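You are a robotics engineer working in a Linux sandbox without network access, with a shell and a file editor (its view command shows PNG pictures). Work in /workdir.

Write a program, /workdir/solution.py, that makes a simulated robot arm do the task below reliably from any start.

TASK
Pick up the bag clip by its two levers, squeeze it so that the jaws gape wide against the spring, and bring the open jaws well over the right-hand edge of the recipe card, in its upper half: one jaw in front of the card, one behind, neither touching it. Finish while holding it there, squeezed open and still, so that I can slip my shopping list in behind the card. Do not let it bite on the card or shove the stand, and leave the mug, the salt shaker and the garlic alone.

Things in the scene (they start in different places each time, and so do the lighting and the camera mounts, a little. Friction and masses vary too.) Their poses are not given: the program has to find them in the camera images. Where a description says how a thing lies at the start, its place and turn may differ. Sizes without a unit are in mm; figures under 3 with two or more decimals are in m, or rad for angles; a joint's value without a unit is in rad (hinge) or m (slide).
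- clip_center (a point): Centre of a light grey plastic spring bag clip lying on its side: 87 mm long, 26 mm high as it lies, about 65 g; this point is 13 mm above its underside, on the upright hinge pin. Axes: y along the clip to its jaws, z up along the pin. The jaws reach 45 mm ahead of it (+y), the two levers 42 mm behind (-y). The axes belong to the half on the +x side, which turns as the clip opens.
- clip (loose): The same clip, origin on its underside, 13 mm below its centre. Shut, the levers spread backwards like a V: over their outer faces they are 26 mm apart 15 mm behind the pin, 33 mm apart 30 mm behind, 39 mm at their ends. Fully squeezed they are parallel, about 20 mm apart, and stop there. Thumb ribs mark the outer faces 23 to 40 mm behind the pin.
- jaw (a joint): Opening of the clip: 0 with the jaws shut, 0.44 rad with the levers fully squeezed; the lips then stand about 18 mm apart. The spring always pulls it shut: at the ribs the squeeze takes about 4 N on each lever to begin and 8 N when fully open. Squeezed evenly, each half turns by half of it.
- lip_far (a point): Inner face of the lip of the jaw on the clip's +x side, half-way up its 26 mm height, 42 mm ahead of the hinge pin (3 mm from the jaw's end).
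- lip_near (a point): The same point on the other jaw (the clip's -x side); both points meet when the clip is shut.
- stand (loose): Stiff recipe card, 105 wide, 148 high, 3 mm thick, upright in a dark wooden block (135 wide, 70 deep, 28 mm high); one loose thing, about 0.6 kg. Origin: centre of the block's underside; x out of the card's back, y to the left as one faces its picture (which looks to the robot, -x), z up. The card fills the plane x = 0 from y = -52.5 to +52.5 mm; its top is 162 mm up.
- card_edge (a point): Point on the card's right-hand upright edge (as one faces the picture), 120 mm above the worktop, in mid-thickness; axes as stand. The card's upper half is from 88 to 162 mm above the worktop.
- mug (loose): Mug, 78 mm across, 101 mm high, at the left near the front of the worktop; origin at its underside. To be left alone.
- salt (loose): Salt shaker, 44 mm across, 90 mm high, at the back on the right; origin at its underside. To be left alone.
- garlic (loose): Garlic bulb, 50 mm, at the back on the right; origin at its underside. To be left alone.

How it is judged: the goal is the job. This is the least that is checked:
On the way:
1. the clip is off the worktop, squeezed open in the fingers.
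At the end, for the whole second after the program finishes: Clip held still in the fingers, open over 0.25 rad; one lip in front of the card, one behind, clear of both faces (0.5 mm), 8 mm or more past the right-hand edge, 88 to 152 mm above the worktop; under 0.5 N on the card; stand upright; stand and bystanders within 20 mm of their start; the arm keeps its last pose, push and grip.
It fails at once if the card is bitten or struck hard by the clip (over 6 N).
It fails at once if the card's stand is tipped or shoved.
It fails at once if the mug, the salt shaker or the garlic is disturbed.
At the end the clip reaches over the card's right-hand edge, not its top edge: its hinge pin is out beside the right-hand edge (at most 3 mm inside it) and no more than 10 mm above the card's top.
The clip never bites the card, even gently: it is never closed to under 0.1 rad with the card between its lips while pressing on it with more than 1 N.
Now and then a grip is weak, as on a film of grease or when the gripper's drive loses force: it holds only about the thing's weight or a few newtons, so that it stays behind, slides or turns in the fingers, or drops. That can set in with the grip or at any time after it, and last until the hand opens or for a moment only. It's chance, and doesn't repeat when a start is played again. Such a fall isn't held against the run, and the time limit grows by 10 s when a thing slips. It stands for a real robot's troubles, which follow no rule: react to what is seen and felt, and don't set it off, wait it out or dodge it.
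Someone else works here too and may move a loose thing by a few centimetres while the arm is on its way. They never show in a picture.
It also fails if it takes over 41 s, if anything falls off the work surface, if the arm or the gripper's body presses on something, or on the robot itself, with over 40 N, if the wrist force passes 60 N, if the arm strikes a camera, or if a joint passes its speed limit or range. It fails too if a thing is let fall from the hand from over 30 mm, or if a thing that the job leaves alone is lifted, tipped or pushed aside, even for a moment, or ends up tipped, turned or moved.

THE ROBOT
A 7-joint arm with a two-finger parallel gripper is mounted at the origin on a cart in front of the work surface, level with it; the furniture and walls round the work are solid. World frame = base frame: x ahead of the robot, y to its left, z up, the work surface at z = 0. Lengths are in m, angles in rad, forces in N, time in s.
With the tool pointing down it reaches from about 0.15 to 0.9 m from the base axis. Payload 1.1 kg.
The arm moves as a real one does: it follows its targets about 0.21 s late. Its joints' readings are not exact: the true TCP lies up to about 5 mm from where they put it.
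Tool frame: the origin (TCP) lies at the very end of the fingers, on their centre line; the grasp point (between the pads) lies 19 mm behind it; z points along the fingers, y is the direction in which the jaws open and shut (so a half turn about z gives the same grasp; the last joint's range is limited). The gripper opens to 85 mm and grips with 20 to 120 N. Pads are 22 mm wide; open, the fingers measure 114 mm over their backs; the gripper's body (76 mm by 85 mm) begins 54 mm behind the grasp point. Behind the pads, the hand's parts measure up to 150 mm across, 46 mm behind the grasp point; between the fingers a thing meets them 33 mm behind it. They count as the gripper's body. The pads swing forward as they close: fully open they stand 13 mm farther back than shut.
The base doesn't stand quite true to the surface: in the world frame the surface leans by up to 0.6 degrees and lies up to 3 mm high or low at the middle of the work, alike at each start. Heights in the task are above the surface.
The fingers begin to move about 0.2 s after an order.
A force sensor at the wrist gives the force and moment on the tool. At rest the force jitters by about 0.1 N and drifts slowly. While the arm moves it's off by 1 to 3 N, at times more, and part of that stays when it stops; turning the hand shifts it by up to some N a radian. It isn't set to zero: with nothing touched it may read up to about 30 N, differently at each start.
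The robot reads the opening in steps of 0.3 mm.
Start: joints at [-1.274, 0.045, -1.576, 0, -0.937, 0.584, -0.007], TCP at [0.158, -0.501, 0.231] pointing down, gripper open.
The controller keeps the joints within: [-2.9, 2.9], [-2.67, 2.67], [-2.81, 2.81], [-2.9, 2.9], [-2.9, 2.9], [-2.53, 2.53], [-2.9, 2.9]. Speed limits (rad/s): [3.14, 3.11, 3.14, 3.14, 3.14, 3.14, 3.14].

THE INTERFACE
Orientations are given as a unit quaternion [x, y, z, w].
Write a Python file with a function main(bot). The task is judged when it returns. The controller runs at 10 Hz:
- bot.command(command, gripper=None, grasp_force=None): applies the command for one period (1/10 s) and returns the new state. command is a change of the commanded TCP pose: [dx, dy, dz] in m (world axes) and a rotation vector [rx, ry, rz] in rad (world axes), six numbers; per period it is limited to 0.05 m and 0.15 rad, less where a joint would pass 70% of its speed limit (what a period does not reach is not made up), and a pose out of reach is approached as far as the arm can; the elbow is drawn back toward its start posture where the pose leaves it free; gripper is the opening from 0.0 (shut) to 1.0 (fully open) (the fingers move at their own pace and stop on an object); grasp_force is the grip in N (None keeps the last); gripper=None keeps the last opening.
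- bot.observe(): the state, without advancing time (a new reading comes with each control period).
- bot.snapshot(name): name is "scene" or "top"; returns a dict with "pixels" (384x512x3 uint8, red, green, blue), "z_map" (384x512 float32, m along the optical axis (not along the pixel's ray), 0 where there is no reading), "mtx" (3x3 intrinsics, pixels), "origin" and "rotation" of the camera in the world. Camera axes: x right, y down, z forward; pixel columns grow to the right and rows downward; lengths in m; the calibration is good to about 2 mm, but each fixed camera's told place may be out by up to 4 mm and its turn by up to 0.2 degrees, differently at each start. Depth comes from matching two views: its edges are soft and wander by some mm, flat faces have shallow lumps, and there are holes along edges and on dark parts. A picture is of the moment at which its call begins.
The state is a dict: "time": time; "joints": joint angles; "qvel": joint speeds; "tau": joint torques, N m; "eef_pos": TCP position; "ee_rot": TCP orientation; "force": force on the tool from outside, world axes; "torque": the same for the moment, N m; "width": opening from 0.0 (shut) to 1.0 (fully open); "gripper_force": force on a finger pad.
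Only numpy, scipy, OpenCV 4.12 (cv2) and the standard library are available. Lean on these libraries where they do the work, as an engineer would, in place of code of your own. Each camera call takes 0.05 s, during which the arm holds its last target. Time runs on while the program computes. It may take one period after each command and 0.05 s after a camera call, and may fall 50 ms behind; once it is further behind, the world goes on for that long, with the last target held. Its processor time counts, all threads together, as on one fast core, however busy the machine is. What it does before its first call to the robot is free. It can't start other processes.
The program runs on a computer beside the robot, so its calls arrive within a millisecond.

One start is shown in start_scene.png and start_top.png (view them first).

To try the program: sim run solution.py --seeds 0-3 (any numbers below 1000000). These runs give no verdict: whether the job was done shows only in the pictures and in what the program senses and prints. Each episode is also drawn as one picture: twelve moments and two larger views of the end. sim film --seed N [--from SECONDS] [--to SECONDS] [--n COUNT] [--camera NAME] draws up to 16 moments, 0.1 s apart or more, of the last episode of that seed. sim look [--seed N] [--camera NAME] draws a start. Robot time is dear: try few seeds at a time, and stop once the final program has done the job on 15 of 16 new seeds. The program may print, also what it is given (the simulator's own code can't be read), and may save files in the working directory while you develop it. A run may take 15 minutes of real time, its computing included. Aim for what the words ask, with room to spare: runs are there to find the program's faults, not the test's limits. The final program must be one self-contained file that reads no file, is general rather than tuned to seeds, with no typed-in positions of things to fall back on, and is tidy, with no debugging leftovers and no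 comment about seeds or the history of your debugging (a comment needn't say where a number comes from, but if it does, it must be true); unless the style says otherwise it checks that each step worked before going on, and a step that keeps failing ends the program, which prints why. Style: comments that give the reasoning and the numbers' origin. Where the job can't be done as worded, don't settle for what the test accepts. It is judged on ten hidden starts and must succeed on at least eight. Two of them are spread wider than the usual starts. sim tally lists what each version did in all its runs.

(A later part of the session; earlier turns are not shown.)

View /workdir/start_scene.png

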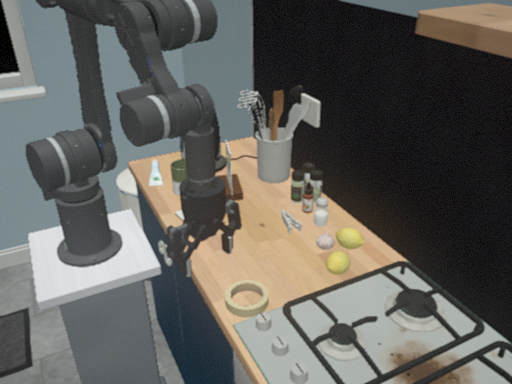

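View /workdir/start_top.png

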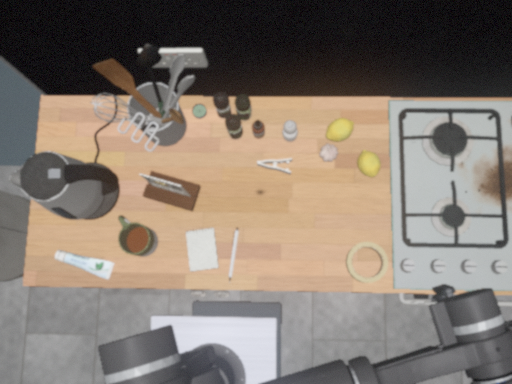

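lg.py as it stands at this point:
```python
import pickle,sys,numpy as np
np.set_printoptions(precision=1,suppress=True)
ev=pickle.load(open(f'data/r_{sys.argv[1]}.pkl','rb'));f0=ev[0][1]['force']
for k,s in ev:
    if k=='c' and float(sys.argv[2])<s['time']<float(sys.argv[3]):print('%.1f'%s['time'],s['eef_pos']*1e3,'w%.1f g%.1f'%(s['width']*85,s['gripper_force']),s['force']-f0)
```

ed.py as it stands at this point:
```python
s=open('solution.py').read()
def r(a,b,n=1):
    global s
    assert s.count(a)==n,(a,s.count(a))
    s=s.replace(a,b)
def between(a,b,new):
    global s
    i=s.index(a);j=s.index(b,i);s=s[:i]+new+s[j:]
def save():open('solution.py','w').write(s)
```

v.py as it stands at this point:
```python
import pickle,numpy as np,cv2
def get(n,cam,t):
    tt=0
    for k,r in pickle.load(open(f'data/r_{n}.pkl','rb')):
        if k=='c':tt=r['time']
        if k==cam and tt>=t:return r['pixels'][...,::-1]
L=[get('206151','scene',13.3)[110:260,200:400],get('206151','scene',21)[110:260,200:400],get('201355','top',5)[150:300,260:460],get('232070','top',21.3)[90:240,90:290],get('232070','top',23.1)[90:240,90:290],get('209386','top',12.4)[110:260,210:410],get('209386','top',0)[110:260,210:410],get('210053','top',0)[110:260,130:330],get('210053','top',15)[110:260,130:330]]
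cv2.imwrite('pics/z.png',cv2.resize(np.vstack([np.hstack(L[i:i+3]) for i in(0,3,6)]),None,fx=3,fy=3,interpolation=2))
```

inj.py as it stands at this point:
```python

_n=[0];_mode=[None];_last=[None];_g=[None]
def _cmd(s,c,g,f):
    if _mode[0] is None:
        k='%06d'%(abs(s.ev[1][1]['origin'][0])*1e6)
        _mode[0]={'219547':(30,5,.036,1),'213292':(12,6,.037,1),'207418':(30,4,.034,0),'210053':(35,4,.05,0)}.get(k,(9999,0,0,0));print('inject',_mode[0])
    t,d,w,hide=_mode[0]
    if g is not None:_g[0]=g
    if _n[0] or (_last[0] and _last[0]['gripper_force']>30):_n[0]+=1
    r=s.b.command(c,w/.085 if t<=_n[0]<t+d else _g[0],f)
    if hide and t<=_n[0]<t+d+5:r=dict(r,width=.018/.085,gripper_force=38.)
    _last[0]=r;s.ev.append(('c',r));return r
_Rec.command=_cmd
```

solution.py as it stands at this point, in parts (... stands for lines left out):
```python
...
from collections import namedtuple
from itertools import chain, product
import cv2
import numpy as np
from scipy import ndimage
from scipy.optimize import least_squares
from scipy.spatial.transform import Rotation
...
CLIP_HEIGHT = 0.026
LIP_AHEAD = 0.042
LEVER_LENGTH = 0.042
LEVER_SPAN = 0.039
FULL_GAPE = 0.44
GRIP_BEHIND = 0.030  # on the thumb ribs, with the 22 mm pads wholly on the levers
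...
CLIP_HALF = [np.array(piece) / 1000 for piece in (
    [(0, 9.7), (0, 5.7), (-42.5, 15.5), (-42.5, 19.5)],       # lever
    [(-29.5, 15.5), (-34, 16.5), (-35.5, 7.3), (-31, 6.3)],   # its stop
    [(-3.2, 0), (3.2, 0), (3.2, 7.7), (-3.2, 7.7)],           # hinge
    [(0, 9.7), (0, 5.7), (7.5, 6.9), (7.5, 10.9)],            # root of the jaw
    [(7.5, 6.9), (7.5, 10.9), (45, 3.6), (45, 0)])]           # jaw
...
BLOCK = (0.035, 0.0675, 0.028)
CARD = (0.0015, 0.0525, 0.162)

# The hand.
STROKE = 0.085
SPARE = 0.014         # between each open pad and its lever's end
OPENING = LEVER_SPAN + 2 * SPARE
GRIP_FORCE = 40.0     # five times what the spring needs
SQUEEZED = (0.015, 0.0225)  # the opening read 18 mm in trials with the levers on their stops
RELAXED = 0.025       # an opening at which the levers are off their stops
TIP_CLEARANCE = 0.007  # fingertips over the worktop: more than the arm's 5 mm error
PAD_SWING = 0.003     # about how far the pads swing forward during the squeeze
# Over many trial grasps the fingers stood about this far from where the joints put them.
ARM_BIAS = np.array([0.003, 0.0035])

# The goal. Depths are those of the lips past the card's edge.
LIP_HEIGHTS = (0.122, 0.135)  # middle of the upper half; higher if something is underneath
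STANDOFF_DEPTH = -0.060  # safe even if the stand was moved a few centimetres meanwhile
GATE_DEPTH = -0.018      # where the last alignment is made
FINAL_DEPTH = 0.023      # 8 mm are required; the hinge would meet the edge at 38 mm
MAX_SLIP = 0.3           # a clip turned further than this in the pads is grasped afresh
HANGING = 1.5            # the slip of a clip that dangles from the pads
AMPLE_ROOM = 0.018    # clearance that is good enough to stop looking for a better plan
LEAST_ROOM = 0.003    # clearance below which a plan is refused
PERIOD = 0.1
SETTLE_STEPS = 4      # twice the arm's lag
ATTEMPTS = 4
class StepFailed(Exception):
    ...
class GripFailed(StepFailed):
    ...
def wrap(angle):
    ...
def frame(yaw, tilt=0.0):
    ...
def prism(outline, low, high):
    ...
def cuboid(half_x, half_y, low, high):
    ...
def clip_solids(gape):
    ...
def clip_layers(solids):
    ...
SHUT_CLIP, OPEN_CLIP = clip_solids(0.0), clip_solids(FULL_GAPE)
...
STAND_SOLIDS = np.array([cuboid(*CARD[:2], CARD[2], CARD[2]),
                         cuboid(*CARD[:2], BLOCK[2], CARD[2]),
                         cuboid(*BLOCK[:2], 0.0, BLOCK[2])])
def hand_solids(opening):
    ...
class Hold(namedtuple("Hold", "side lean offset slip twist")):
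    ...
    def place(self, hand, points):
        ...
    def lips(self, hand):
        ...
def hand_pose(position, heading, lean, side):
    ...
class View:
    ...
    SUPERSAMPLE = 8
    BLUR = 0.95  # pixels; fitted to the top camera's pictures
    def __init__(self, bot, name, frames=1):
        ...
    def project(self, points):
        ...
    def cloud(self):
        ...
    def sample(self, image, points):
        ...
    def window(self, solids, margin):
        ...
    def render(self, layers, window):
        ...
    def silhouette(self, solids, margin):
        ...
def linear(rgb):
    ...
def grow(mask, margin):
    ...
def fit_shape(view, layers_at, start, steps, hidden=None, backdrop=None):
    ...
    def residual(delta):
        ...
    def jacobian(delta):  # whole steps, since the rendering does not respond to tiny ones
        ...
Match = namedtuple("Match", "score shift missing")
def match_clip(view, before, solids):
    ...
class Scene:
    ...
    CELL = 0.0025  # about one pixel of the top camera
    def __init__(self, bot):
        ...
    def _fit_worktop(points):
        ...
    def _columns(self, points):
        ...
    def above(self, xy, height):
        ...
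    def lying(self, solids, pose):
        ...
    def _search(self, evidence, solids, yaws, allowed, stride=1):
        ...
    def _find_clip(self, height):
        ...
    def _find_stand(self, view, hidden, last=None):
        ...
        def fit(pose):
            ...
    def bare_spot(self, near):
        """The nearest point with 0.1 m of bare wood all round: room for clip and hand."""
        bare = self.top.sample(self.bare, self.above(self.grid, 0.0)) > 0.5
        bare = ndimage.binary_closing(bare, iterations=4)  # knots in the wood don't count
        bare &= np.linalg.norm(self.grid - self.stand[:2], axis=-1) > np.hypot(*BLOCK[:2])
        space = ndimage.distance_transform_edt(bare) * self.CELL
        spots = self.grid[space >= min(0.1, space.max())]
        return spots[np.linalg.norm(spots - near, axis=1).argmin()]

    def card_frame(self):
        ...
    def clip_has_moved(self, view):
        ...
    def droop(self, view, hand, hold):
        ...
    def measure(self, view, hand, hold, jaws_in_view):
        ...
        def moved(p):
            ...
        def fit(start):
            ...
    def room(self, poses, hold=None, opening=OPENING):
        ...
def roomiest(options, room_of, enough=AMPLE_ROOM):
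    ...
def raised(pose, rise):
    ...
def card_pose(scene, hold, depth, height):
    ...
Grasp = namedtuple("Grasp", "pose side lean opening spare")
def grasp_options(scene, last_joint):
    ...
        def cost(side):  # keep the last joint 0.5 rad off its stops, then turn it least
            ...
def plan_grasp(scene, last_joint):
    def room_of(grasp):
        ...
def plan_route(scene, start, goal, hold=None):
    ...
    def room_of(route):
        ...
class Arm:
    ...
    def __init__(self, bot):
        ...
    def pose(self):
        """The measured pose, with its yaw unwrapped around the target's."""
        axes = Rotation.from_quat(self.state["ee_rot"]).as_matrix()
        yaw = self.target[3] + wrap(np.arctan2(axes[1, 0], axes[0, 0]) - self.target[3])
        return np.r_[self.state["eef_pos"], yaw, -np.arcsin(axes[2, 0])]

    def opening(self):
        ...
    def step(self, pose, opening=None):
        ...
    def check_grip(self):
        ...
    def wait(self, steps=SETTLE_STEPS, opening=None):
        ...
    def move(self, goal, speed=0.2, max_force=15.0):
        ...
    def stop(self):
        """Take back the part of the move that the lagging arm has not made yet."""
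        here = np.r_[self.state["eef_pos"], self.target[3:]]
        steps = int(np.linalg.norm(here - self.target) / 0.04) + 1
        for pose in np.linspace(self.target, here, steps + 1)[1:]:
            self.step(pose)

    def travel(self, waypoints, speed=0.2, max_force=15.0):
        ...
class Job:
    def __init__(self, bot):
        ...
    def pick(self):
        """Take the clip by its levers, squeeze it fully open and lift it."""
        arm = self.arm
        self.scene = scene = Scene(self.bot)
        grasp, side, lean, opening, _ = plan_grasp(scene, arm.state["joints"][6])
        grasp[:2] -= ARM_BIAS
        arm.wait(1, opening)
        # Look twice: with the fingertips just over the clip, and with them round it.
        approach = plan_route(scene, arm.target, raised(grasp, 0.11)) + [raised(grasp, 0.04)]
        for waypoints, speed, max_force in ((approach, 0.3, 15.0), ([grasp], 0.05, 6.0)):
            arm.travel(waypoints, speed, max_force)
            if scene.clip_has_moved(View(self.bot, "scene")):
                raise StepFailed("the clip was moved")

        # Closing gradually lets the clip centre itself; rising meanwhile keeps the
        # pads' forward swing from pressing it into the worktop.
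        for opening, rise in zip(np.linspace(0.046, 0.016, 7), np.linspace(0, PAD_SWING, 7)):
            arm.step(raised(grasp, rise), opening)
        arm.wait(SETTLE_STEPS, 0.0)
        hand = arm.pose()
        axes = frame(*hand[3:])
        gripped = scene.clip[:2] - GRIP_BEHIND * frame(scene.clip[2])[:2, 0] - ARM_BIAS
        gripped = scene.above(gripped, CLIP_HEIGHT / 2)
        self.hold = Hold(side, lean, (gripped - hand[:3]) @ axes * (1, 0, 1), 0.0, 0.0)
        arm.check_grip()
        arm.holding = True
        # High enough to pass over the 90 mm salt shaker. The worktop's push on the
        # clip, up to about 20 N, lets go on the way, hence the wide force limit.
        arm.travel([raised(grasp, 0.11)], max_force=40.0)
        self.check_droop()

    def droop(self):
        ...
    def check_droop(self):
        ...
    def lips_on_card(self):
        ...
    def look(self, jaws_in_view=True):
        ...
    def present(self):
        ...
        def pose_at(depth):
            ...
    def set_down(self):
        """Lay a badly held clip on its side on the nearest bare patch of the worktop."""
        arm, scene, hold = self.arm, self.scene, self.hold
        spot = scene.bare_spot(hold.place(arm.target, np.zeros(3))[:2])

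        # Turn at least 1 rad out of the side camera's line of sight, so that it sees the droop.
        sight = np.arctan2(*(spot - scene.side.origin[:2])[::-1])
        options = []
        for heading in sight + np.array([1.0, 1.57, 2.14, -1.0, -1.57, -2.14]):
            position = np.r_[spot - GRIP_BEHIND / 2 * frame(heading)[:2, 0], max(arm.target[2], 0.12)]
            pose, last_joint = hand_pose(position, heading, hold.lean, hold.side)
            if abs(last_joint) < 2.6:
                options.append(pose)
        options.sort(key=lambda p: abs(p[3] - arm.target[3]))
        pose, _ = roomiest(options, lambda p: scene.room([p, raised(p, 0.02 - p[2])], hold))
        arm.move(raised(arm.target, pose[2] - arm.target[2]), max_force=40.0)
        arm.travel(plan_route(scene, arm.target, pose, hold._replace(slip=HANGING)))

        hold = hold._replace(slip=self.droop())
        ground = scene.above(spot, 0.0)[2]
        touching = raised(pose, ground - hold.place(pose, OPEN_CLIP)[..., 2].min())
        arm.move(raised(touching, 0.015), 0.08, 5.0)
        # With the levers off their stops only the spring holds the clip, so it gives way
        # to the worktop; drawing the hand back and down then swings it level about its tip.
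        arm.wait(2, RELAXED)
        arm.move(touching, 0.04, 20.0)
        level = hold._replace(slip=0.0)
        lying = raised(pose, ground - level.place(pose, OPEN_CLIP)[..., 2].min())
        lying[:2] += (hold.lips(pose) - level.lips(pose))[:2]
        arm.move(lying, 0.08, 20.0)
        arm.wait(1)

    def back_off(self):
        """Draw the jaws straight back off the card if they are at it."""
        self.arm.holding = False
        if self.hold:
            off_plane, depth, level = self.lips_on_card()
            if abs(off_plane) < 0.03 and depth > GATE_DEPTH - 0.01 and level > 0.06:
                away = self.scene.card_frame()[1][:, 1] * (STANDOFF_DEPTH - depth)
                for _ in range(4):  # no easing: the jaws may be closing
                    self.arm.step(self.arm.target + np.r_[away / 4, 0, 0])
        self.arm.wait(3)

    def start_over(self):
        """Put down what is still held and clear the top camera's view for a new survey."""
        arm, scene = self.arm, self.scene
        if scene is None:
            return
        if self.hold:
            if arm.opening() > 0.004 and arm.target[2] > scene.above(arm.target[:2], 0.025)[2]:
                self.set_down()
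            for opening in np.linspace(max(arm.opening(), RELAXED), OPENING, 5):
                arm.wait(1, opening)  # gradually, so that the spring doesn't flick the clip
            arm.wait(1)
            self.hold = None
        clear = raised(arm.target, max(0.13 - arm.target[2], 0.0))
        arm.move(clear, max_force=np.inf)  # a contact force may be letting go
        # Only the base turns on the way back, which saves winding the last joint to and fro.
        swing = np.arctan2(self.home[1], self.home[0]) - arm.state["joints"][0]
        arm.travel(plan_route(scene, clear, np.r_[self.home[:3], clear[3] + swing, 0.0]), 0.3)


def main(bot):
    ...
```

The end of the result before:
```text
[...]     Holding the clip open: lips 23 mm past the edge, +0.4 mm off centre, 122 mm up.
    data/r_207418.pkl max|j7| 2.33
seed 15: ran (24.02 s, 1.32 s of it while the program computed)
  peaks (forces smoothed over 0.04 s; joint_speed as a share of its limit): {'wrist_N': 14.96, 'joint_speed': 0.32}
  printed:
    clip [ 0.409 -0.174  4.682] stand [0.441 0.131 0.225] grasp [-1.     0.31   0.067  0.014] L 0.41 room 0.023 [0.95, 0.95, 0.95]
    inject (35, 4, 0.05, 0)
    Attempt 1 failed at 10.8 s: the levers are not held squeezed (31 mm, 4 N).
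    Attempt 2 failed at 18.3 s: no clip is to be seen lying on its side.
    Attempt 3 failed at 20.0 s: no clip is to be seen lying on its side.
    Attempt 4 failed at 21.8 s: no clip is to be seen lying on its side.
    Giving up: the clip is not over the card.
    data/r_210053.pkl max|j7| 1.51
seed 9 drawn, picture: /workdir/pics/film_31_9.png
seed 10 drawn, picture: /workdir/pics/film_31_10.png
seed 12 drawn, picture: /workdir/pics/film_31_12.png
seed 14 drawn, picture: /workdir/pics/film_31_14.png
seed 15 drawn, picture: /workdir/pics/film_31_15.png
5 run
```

```bash
cd /workdir; sim film --seed 12 --from 6.5 --to 12.5 --n 12; sim film --seed 15 --from 10.6 --to 15 --n 12; python3 lg.py 210053 10.6 12; python3 lg.py 213292 8.4 12;  sed -i '/^L=/,$d' v.py; cat >> v.py <<'E'
L=[get(n,c,t)[110:260,170:370] for c in('top','scene') for n,t in(('213292',14),('210053',17.5),('219547',14))]
cv2.imwrite('pics/z.png',cv2.resize(np.vstack([np.hstack(L[i:i+3]) for i in(0,3)]),None,fx=3,fy=3,interpolation=2))
E
python3 v.py; ls -t pics | head -3
```

View /workdir/pics/z.png

```text
picture: /workdir/pics/part_0_12.png
picture: /workdir/pics/part_1_15.png
10.7 [453.7 -86.  126.6] w17.3 g39.1 [-0.4  0.8 -1. ]
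10.8 [456.8 -81.5 126.9] w30.8 g3.7 [ 0.2 -0.6  0.1]
10.9 [459.4 -77.  127.3] w45.5 g0.0 [-0.1 -0.2 -0. ]
11.0 [460.9 -74.4 128. ] w49.9 g0.0 [-0.9  0.4 -0.1]
11.1 [461.6 -73.3 128.4] w49.9 g0.0 [-0.4  0.4  0.1]
11.2 [461.8 -72.9 128.3] w36.7 g0.0 [-0.6  0.1  0.5]
11.3 [462.  -72.8 127.8] w21.7 g0.0 [-0.2 -0.   0.4]
11.4 [462.4 -72.9 127.4] w7.0 g0.0 [-0.4 -0.5  0.1]
11.5 [462.6 -74.  126.5] w0.0 g0.0 [ 0.8 -0.   0.5]
11.6 [457.8 -76.3 125. ] w0.0 g0.0 [0.6 0.8 0.8]
11.7 [449.  -80.8 124.9] w0.0 g0.0 [-0.4 -0.3  0.6]
11.8 [437.2 -86.6 125.5] w0.0 g0.0 [-0.1 -0.7  1. ]
11.9 [423.9 -92.7 125.9] w0.0 g0.0 [-0.2 -0.5  0.2]
12.0 [411.8 -98.2 126.3] w0.0 g0.0 [-1.6 -0.6  1. ]
8.5 [ 480.8 -267.4  122. ] w16.4 g39.0 [-0.1 -0.1 -0.5]
8.6 [ 480.5 -267.4  121.3] w16.4 g39.0 [ 0.1  0.  -0.3]
8.7 [ 480.  -267.3  119.1] w16.4 g39.0 [-0.4  0.4  0.1]
8.8 [ 480.7 -267.6  112.5] w16.4 g39.0 [ 0.3  0.1 -0.1]
8.9 [ 480.4 -267.3  103.1] w16.4 g39.0 [-0.2 -0.9 -0.4]
9.0 [ 479.9 -267.    95.3] w16.4 g39.0 [ 0.1 -0.3 -0.8]
9.1 [ 479.9 -267.    91.4] w16.4 g39.0 [ 0.4 -0.4 -1.1]
9.2 [ 480.3 -267.2   90.3] w25.0 g4.7 [-0.1 -0.4 -0.1]
9.3 [ 480.7 -267.5   89.3] w25.0 g4.7 [-0.3 -0.3  0.1]
9.4 [ 480.9 -267.6   86.5] w25.0 g4.7 [-0.6 -0.2 -0.5]
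9.5 [ 480.6 -267.4   82. ] w25.0 g4.7 [-0.1 -0.4 -0.9]
9.6 [ 480.1 -267.4   78.4] w25.0 g5.2 [-0.5 -0.3 12.2]
9.7 [ 480.6 -268.    76.9] w25.0 g5.3 [-0.5 -0.5 12. ]
9.8 [ 481.1 -267.8   73.9] w25.0 g5.8 [-0.7 -0.2 12.6]
9.9 [ 483.6 -267.6   69.7] w25.0 g6.3 [-0.9 -0.4 13.6]
10.0 [ 489.4 -268.    65. ] w25.0 g6.6 [ 0.9 -0.9 14. ]
10.1 [ 496.9 -268.6   59.1] w25.0 g6.7 [ 2.  -0.3 13.3]
10.2 [ 504.9 -268.9   51.8] w25.0 g4.2 [ 2.3 -0.6  6.2]
10.3 [ 512.9 -268.7   43.3] w25.0 g4.7 [3.6 0.1 6.3]
10.4 [ 520.8 -268.1   35.4] w25.0 g4.8 [ 1.3 -0.1  2. ]
10.5 [ 526.9 -266.9   27.8] w25.0 g3.7 [-0.1 -0.2  1.3]
10.6 [ 533.6 -266.    21.7] w25.0 g2.9 [-0.8 -0.6 -0. ]
10.7 [ 539.7 -265.6   17.2] w25.0 g2.6 [-0.7 -0.7  0.2]
10.8 [ 543.8 -265.4   14.5] w25.0 g2.7 [ 0.5 -0.   0.3]
10.9 [ 545.7 -265.3   13.4] w25.0 g2.8 [-0.6 -0.1  0.3]
11.0 [ 546.6 -265.3   13.3] w25.0 g2.8 [-0.7 -0.3  0.7]
11.1 [ 547.  -265.3   13.3] w25.0 g2.8 [-0.5 -0.   0.6]
11.2 [ 547.3 -265.3   13.1] w35.2 g0.0 [-0.3 -0.2 -0.3]
11.3 [ 546.7 -264.8   13.1] w45.8 g1.0 [-3.3  1.6  0.3]
11.4 [ 545.2 -264.    13. ] w56.4 g3.0 [-6.8  3.2  0.4]
11.5 [ 543.1 -263.2   13.1] w66.7 g4.4 [-10.6   4.3  -0.3]
11.6 [ 543.  -263.2   13.1] w66.9 g3.7 [-8.7  3.5 -0.3]
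11.7 [ 542.8 -263.1   14.9] w66.9 g2.1 [-5.6  2.4 -0.9]
11.8 [ 546.2 -264.6   24.6] w66.9 g0.0 [-0.2 -0.8 -0.6]
11.9 [ 547.6 -265.2   41.8] w66.9 g0.0 [ 0.1  0.5 -0.3]
z.png
part_1_15.png
part_0_12.png
```

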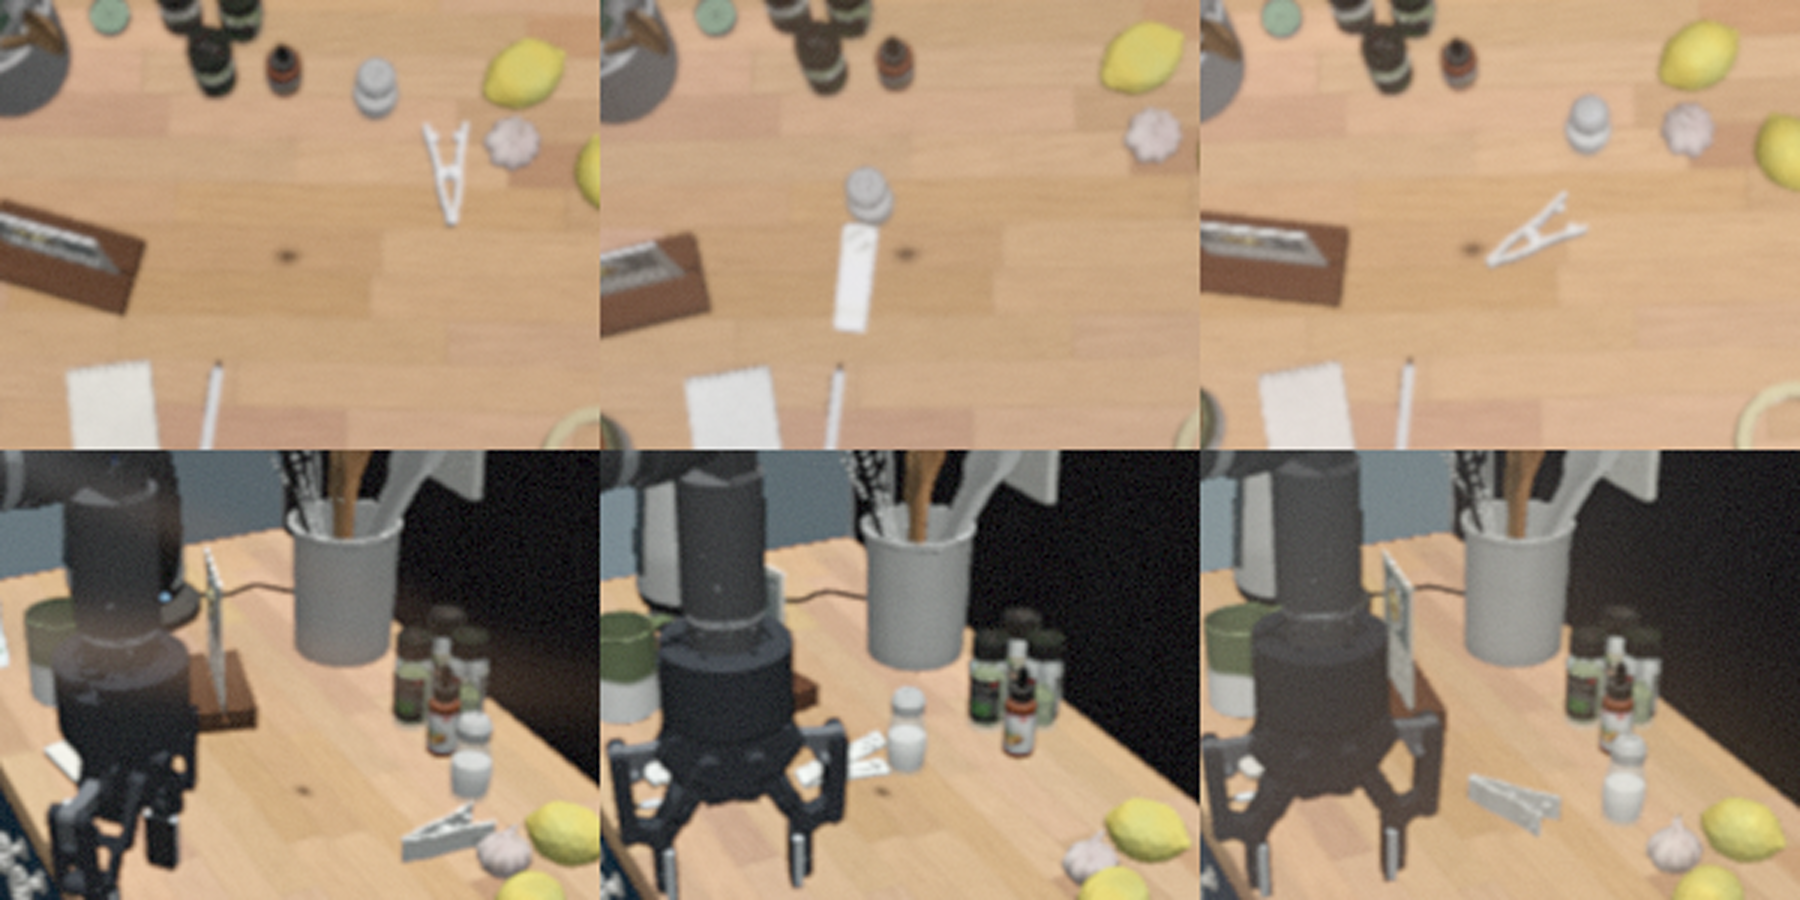

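```bash
cd /workdir; python3 - <<'E'
from ed import *
between("        hold = hold._replace(slip=self.droop())","    def back_off",'''        drooping = hold._replace(slip=self.droop())
        ground = scene.above(spot, 0.0)[2]
        lying, touching = (raised(pose, ground - h.place(pose, OPEN_CLIP)[..., 2].min())
                           for h in (hold, drooping))
        touching[:2] += (hold.lips(pose) - drooping.lips(pose))[:2]  # the tip lands where it will lie
        arm.move(raised(touching, 0.015), 0.08, 5.0)
        # With the levers off their stops only the spring holds the clip, so it gives way
        # to the worktop; drawing the hand back and down then swings it level about its tip.
        arm.wait(2, RELAXED)
        arm.move(touching, 0.04, 20.0)
        arm.move(lying, 0.08, 20.0)
        arm.wait(1)

''')
r("arm, scene, hold = self.arm, self.scene, self.hold\n","arm, scene, hold = self.arm, self.scene, self.hold._replace(slip=0.0)\n")
r("with 0.1 m of bare wood all round","with 0.12 m of bare wood all round");r("min(0.1, space.max())","min(0.12, space.max())")
r("        grasp[:2] -= ARM_BIAS\n","")
r("        gripped = scene.clip[:2] - GRIP_BEHIND * frame(scene.clip[2])[:2, 0] - ARM_BIAS\n","        # As the levers swing parallel they push the pin about 3 mm forward.\n        gripped = scene.clip[:2] - (GRIP_BEHIND - 0.003) * frame(scene.clip[2])[:2, 0]\n")
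r("np.array([0.003, 0.0035])","np.array([0.003, 0.0035, 0.0])")
r('np.r_[self.state["eef_pos"], yaw,','np.r_[self.state["eef_pos"] + ARM_BIAS, yaw,')
r('np.r_[self.state["eef_pos"], self.target[3:]]','np.r_[self.pose()[:3], self.target[3:]]')
r("# Over many trial grasps the fingers stood about this far from where the joints put them.","# Judging by how the clip sat in them in trials, the fingers stand this far from their reading.")
r("SQUEEZED = (0.015, 0.0225)  # the opening read 18 mm","SQUEEZED = (0.015, 0.0225)  # the opening read 17 to 18 mm")
r("np.linspace(max(arm.opening(), RELAXED), OPENING, 5)","np.linspace(max(arm.opening(), RELAXED), LEVER_SPAN + SPARE, 5)")
save()
E
sed -i "s/'210053':(35,4,.05,0)/'232070':(9999,4,.05,0),'231780':(50,3,.036,1)/" inj.py
cat solution.py dbg_tail.py inj.py > dbg.py; sim run dbg.py --seeds 1,12,13; sed -n '/^class Arm/,$p' solution.py
```

```text
seed 1: ran (15.17 s, 0.33 s of it while the program computed)
  peaks (forces smoothed over 0.04 s; joint_speed as a share of its limit): {'wrist_N': 11.8, 'joint_speed': 0.32}
  printed:
    clip [ 0.463 -0.295  5.957] stand [0.503 0.15  0.356] grasp [1.    0.414 0.067 0.014] L 0.41 room 0.063 [0.96, 0.96, 0.92]
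    inject (50, 3, 0.036, 1)
     look 10.1 [ -1.9 -50.7 123.1] off [ 8.8  2.1 -4. ] slip 0.00 tw -0.005 [0.96, 0.96, 0.93, 0.93, 0.93] F [ 0.5 -6.7 -3.8]
     look 11.3 [ -8.  -22.1 122.7] off [ 6.1  3.5 -2.9] slip 0.00 tw 0.084 [0.96, 0.96, 0.95, 0.95, 0.95] F [ 0.4 -6.4 -3.9]
     look 12.0 [ -1.  -17.1 122.3] off [ 5.9  3.8 -2.8] slip 0.00 tw 0.089 [0.96, 0.96, 0.96, 0.96, 0.96] F [ 0.5 -7.  -3.7]
     look 13.7 [ -0.6  22.3 121.7] off [ 5.8  3.4 -2.8] slip 0.00 tw 0.095 [0.96, 0.96, 0.93] F [-0.2 -7.6 -3.6]
    Holding the clip open: lips 22 mm past the edge, -0.6 mm off centre, 122 mm up.
    data/r_231780.pkl max|j7| 2.26
seed 12: ran (29.28 s, 0.38 s of it while the program computed)
  peaks (forces smoothed over 0.04 s; joint_speed as a share of its limit): {'wrist_N': 17.41, 'joint_speed': 0.32}
  printed:
    clip [ 0.475 -0.264  2.996] stand [ 0.463  0.088 -0.258] grasp [-1.     0.292  0.067  0.014] L 0.39 room 0.027 [0.96, 0.96, 0.95]
    inject (12, 6, 0.037, 1)
     droop 7.1 0.8
    Attempt 1 failed at 7.1 s: the clip has turned 0.8 rad in the fingers.
     droop 8.6 1.5
    clip [ 0.458 -0.252  3.167] stand [ 0.463  0.089 -0.258] grasp [-1.     0.39   0.067  0.014] L 0.39 room 0.026 [0.96, 0.96, 0.95]
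     look 24.7 [ -0.9 -60.4 123.2] off [-0.7 -0.5  0.3] slip 0.00 tw 0.006 [0.96, 0.96, 0.96, 0.97, 0.96] F [ 3.3 10.4 -2.6]
     look 26.1 [  0.2 -17.5 122.6] off [-1.5 -0.5 -0.1] slip 0.00 tw 0.007 [0.96, 0.96, 0.97, 0.97, 0.97] F [ 2.9 10.5 -3. ]
     look 27.8 [  0.   23.7 122. ] off [-1.8  1.1 -0.2] slip 0.00 tw 0.028 [0.96, 0.96, 0.98] F [ 2.8 10.3 -3.2]
    Holding the clip open: lips 24 mm past the edge, +0.0 mm off centre, 122 mm up.
    data/r_213292.pkl max|j7| 1.31
seed 13: ran (24.08 s, 0.43 s of it while the program computed)
  peaks (forces smoothed over 0.04 s; joint_speed as a share of its limit): {'wrist_N': 15.9, 'joint_speed': 0.4}; upsets: ['clip was moved 32 mm at 2.4 s']
  printed:
    clip [ 0.446 -0.1    4.6  ] stand [ 0.533  0.163 -0.192] grasp [-1.     0.425  0.067  0.014] L 0.43 room 0.086 [0.93, 0.93, 0.97]
    inject (9999, 4, 0.05, 0)
    Attempt 1 failed at 4.9 s: the clip was moved.
    clip [ 0.428 -0.127  4.602] stand [ 0.533  0.163 -0.192] grasp [-1.     0.425  0.067  0.014] L 0.43 room 0.092 [0.93, 0.93, 0.95]
     look 19.6 [  9.8 -56.6 122.7] off [-3.1  4.8 -1.4] slip 0.00 tw -0.070 [0.92, 0.92, 0.96, 0.97, 0.96] F [-1.7 17.9  4.5]
     look 20.9 [  0.1 -18.4 122.7] off [-3.   4.9 -1.4] slip 0.00 tw -0.067 [0.92, 0.92, 0.97, 0.97, 0.97] F [-1.7 17.5  4.4]
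     look 22.6 [  0.2  23.2 121.9] off [-3.   5.  -1.4] slip 0.00 tw -0.070 [0.92, 0.92, 0.96] F [-1.7 17.7  4.6]
    Holding the clip open: lips 23 mm past the edge, +0.2 mm off centre, 122 mm up.
    data/r_232070.pkl max|j7| 1.34
seed 1 drawn, picture: /workdir/pics/film_34_1.png
seed 12 drawn, picture: /workdir/pics/film_34_12.png
seed 13 drawn, picture: /workdir/pics/film_34_13.png
3 run
class Arm:
    """Smooth moves of the commanded pose, with the grip and the wrist force watched."""

    def __init__(self, bot):
        self.bot = bot
        self.state = bot.observe()
        self.target = np.zeros(5)
        self.target = self.pose()
        self.holding = False

    def pose(self):
        """The measured pose, with its yaw unwrapped around the target's."""
        axes = Rotation.from_quat(self.state["ee_rot"]).as_matrix()
        yaw = self.target[3] + wrap(np.arctan2(axes[1, 0], axes[0, 0]) - self.target[3])
        return np.r_[self.state["eef_pos"] + ARM_BIAS, yaw, -np.arcsin(axes[2, 0])]

    def opening(self):
        return self.state["width"] * STROKE

    def step(self, pose, opening=None):
        turn = Rotation.from_matrix(frame(*pose[3:]) @ frame(*self.target[3:]).T).as_rotvec()
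        self.state = self.bot.command(np.r_[pose[:3] - self.target[:3], turn],
                                      None if opening is None else opening / STROKE, GRIP_FORCE)
        self.target = np.array(pose)
        if self.holding:
            self.check_grip()

    def check_grip(self):
        force = self.state["gripper_force"]
        if not SQUEEZED[0] < self.opening() < SQUEEZED[1] or force < GRIP_FORCE / 4:
            raise GripFailed(f"the levers are not held squeezed "
                             f"({self.opening() * 1000:.0f} mm, {force:.0f} N)")

    def wait(self, steps=SETTLE_STEPS, opening=None):
        for _ in range(steps):
            self.step(self.target, opening)

    def move(self, goal, speed=0.2, max_force=15.0):
        """Ease to the goal at a mean speed; stop and return False if something is met.

        The easing peaks at 1.5 times the mean, so 0.9 rad/s of yaw stays within the
        0.15 rad per period. Tilting is slower because it swings the whole arm.
        """
        start, force = self.target, self.state["force"]
        change = goal - start
        distance = np.linalg.norm(change[:3])
        seconds = max(distance / speed, np.hypot(change[3] / 0.9, change[4] / 0.5),
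                      2.5 * np.sqrt(distance), 2 * PERIOD)  # the root limits it to 1 m/s^2
        steps = int(np.ceil(seconds / PERIOD))
        for u in np.arange(1, steps + 1) / steps:
            self.step(start + change * u * u * (3 - 2 * u))
            if np.linalg.norm(self.state["force"] - force) > max_force:
                self.stop()
                return False
        return True

    def stop(self):
        """Take back the part of the move that the lagging arm has not made yet."""
        here = np.r_[self.pose()[:3], self.target[3:]]
        steps = int(np.linalg.norm(here - self.target) / 0.04) + 1
        for pose in np.linspace(self.target, here, steps + 1)[1:]:
            self.step(pose)

    def travel(self, waypoints, speed=0.2, max_force=15.0):
        """Move through free space, come to rest, and make up what the controller left out."""
        for _ in range(3):
            for goal in waypoints:
                if not self.move(goal, speed, max_force):
                    raise StepFailed("the hand met something on its way")
            self.wait()
            error = np.abs(self.pose() - self.target)
            if error[:3].max() < 0.005 and error[3:].max() < 0.03:
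                return
            self.wait()
            self.target, waypoints = self.pose(), waypoints[-1:]
        raise StepFailed("the arm cannot reach the pose")


# ---------------------------------------------------------------- the job

class Job:
    def __init__(self, bot):
        self.bot, self.arm = bot, Arm(bot)
        self.home = self.arm.target  # out of the top camera's way
        self.scene = self.hold = None

    def pick(self):
        """Take the clip by its levers, squeeze it fully open and lift it."""
        arm = self.arm
        self.scene = scene = Scene(self.bot)
        grasp, side, lean, opening, _ = plan_grasp(scene, arm.state["joints"][6])
        arm.wait(1, opening)
        # Look twice: with the fingertips just over the clip, and with them round it.
        approach = plan_route(scene, arm.target, raised(grasp, 0.11)) + [raised(grasp, 0.04)]
        for waypoints, speed, max_force in ((approach, 0.3, 15.0), ([grasp], 0.05, 6.0)):
            arm.travel(waypoints, speed, max_force)
            if scene.clip_has_moved(View(self.bot, "scene")):
                raise StepFailed("the clip was moved")

        # Closing gradually lets the clip centre itself; rising meanwhile keeps the
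        # pads' forward swing from pressing it into the worktop.
        for opening, rise in zip(np.linspace(0.046, 0.016, 7), np.linspace(0, PAD_SWING, 7)):
            arm.step(raised(grasp, rise), opening)
        arm.wait(SETTLE_STEPS, 0.0)
        hand = arm.pose()
        axes = frame(*hand[3:])
        # As the levers swing parallel they push the pin about 3 mm forward.
        gripped = scene.clip[:2] - (GRIP_BEHIND - 0.003) * frame(scene.clip[2])[:2, 0]
        gripped = scene.above(gripped, CLIP_HEIGHT / 2)
        self.hold = Hold(side, lean, (gripped - hand[:3]) @ axes * (1, 0, 1), 0.0, 0.0)
        arm.check_grip()
        arm.holding = True
        # High enough to pass over the 90 mm salt shaker. The worktop's push on the
        # clip, up to about 20 N, lets go on the way, hence the wide force limit.
        arm.travel([raised(grasp, 0.11)], max_force=40.0)
        self.check_droop()

    def droop(self):
        return self.scene.droop(View(self.bot, "scene"), self.arm.pose(), self.hold)

    def check_droop(self):
        slip = self.droop()
        if slip > MAX_SLIP:
            raise GripFailed(f"the clip has turned {slip:.1f} rad in the fingers")

    def lips_on_card(self):
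        """Middle of the lips: off the card's plane, past its edge, over the worktop."""
        foot, axes = self.scene.card_frame()
        return (self.hold.lips(self.arm.pose()) - foot) @ axes

    def look(self, jaws_in_view=True):
        """Measure clip and card afresh; return where the lips are on the card."""
        view = View(self.bot, "top", 2)
        self.hold = self.scene.measure(view, self.arm.pose(), self.hold, jaws_in_view)
        if self.hold.slip > MAX_SLIP:
            raise GripFailed(f"the clip has turned {self.hold.slip:.1f} rad in the fingers")
        return self.lips_on_card()

    def present(self):
        """Carry the clip beside the card, line it up by sight and slide it over the edge."""
        arm, scene = self.arm, self.scene
        arm.holding = True
        height, room = roomiest(LIP_HEIGHTS, lambda h: scene.room(
            [card_pose(scene, self.hold, depth, h) for depth in (STANDOFF_DEPTH, -0.03)], self.hold))
        if room < 2 * LEAST_ROOM:  # a level grasp would keep the levers higher
            raise GripFailed("there is no room beside the card for the clip as it is held")

        def pose_at(depth):
            return card_pose(scene, self.hold, depth, height)

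        arm.travel(plan_route(scene, arm.target, pose_at(STANDOFF_DEPTH), self.hold), 0.15)
        self.check_droop()
        self.look()
        arm.travel([pose_at(GATE_DEPTH)], 0.06, 4.0)
        for _ in range(4):
            off_plane, depth, _ = self.look()
            # The arm rests about 1 mm off its target, so it is moved by differences.
            change = pose_at(GATE_DEPTH) - arm.pose()
            if abs(off_plane) < 0.002 and abs(depth - GATE_DEPTH) < 0.008 and abs(change[3]) < 0.04:
                break
            arm.travel([arm.target + change], 0.06, 4.0)
        else:
            raise StepFailed("the jaws do not line up with the card")

        # A clip that points upwards brings its hinge nearer the edge, so it goes less deep.
        pitch = abs(scene.lean - self.hold.lean - self.hold.slip)
        final = FINAL_DEPTH - 0.01 * pitch
        for _ in range(3):
            arm.travel([arm.target + pose_at(final) - arm.pose()], 0.035, 3.0)
            off_plane, depth, level = self.look(jaws_in_view=False)
            if abs(off_plane) < 0.003 and abs(depth - final) < 0.006:
                arm.wait(1)  # a last check of the grip
                print(f"Holding the clip open: lips {depth * 1000:.0f} mm past the edge, "
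                      f"{off_plane * 1000:+.1f} mm off centre, {level * 1000:.0f} mm up.")
                return
            if abs(off_plane) > 0.007:  # too far out to be astride the card
                break
        raise StepFailed("the jaws are not centred over the card's edge")

    def set_down(self):
        """Lay a badly held clip on its side on the nearest bare patch of the worktop."""
        arm, scene, hold = self.arm, self.scene, self.hold._replace(slip=0.0)
        spot = scene.bare_spot(hold.place(arm.target, np.zeros(3))[:2])

        # Turn at least 1 rad out of the side camera's line of sight, so that it sees the droop.
        sight = np.arctan2(*(spot - scene.side.origin[:2])[::-1])
        options = []
        for heading in sight + np.array([1.0, 1.57, 2.14, -1.0, -1.57, -2.14]):
            position = np.r_[spot - GRIP_BEHIND / 2 * frame(heading)[:2, 0], max(arm.target[2], 0.12)]
            pose, last_joint = hand_pose(position, heading, hold.lean, hold.side)
            if abs(last_joint) < 2.6:
                options.append(pose)
        options.sort(key=lambda p: abs(p[3] - arm.target[3]))
        pose, _ = roomiest(options, lambda p: scene.room([p, raised(p, 0.02 - p[2])], hold))
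        arm.move(raised(arm.target, pose[2] - arm.target[2]), max_force=40.0)
        arm.travel(plan_route(scene, arm.target, pose, hold._replace(slip=HANGING)))

        drooping = hold._replace(slip=self.droop())
        ground = scene.above(spot, 0.0)[2]
        lying, touching = (raised(pose, ground - h.place(pose, OPEN_CLIP)[..., 2].min())
                           for h in (hold, drooping))
        touching[:2] += (hold.lips(pose) - drooping.lips(pose))[:2]  # the tip lands where it will lie
        arm.move(raised(touching, 0.015), 0.08, 5.0)
        # With the levers off their stops only the spring holds the clip, so it gives way
        # to the worktop; drawing the hand back and down then swings it level about its tip.
        arm.wait(2, RELAXED)
        arm.move(touching, 0.04, 20.0)
        arm.move(lying, 0.08, 20.0)
        arm.wait(1)

    def back_off(self):
        """Draw the jaws straight back off the card if they are at it."""
        self.arm.holding = False
        if self.hold:
            off_plane, depth, level = self.lips_on_card()
            if abs(off_plane) < 0.03 and depth > GATE_DEPTH - 0.01 and level > 0.06:
                away = self.scene.card_frame()[1][:, 1] * (STANDOFF_DEPTH - depth)
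                for _ in range(4):  # no easing: the jaws may be closing
                    self.arm.step(self.arm.target + np.r_[away / 4, 0, 0])
        self.arm.wait(3)

    def start_over(self):
        """Put down what is still held and clear the top camera's view for a new survey."""
        arm, scene = self.arm, self.scene
        if scene is None:
            return
        if self.hold:
            if arm.opening() > 0.004 and arm.target[2] > scene.above(arm.target[:2], 0.025)[2]:
                self.set_down()
            for opening in np.linspace(max(arm.opening(), RELAXED), LEVER_SPAN + SPARE, 5):
                arm.wait(1, opening)  # gradually, so that the spring doesn't flick the clip
            arm.wait(1)
            self.hold = None
        clear = raised(arm.target, max(0.13 - arm.target[2], 0.0))
        arm.move(clear, max_force=np.inf)  # a contact force may be letting go
        # Only the base turns on the way back, which saves winding the last joint to and fro.
        swing = np.arctan2(self.home[1], self.home[0]) - arm.state["joints"][0]
        arm.travel(plan_route(scene, clear, np.r_[self.home[:3], clear[3] + swing, 0.0]), 0.3)


def main(bot):
    job = Job(bot)
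    well_held = False
    for attempt in range(1, ATTEMPTS + 1):
        try:
            if not well_held:
                job.start_over()
                job.pick()
                well_held = True
            job.present()
            return
        except StepFailed as failure:
            print(f"Attempt {attempt} failed at {job.arm.state['time']:.1f} s: {failure}.")
            well_held = well_held and not isinstance(failure, GripFailed)
            job.back_off()
    print("Giving up: the clip is not over the card.")
```

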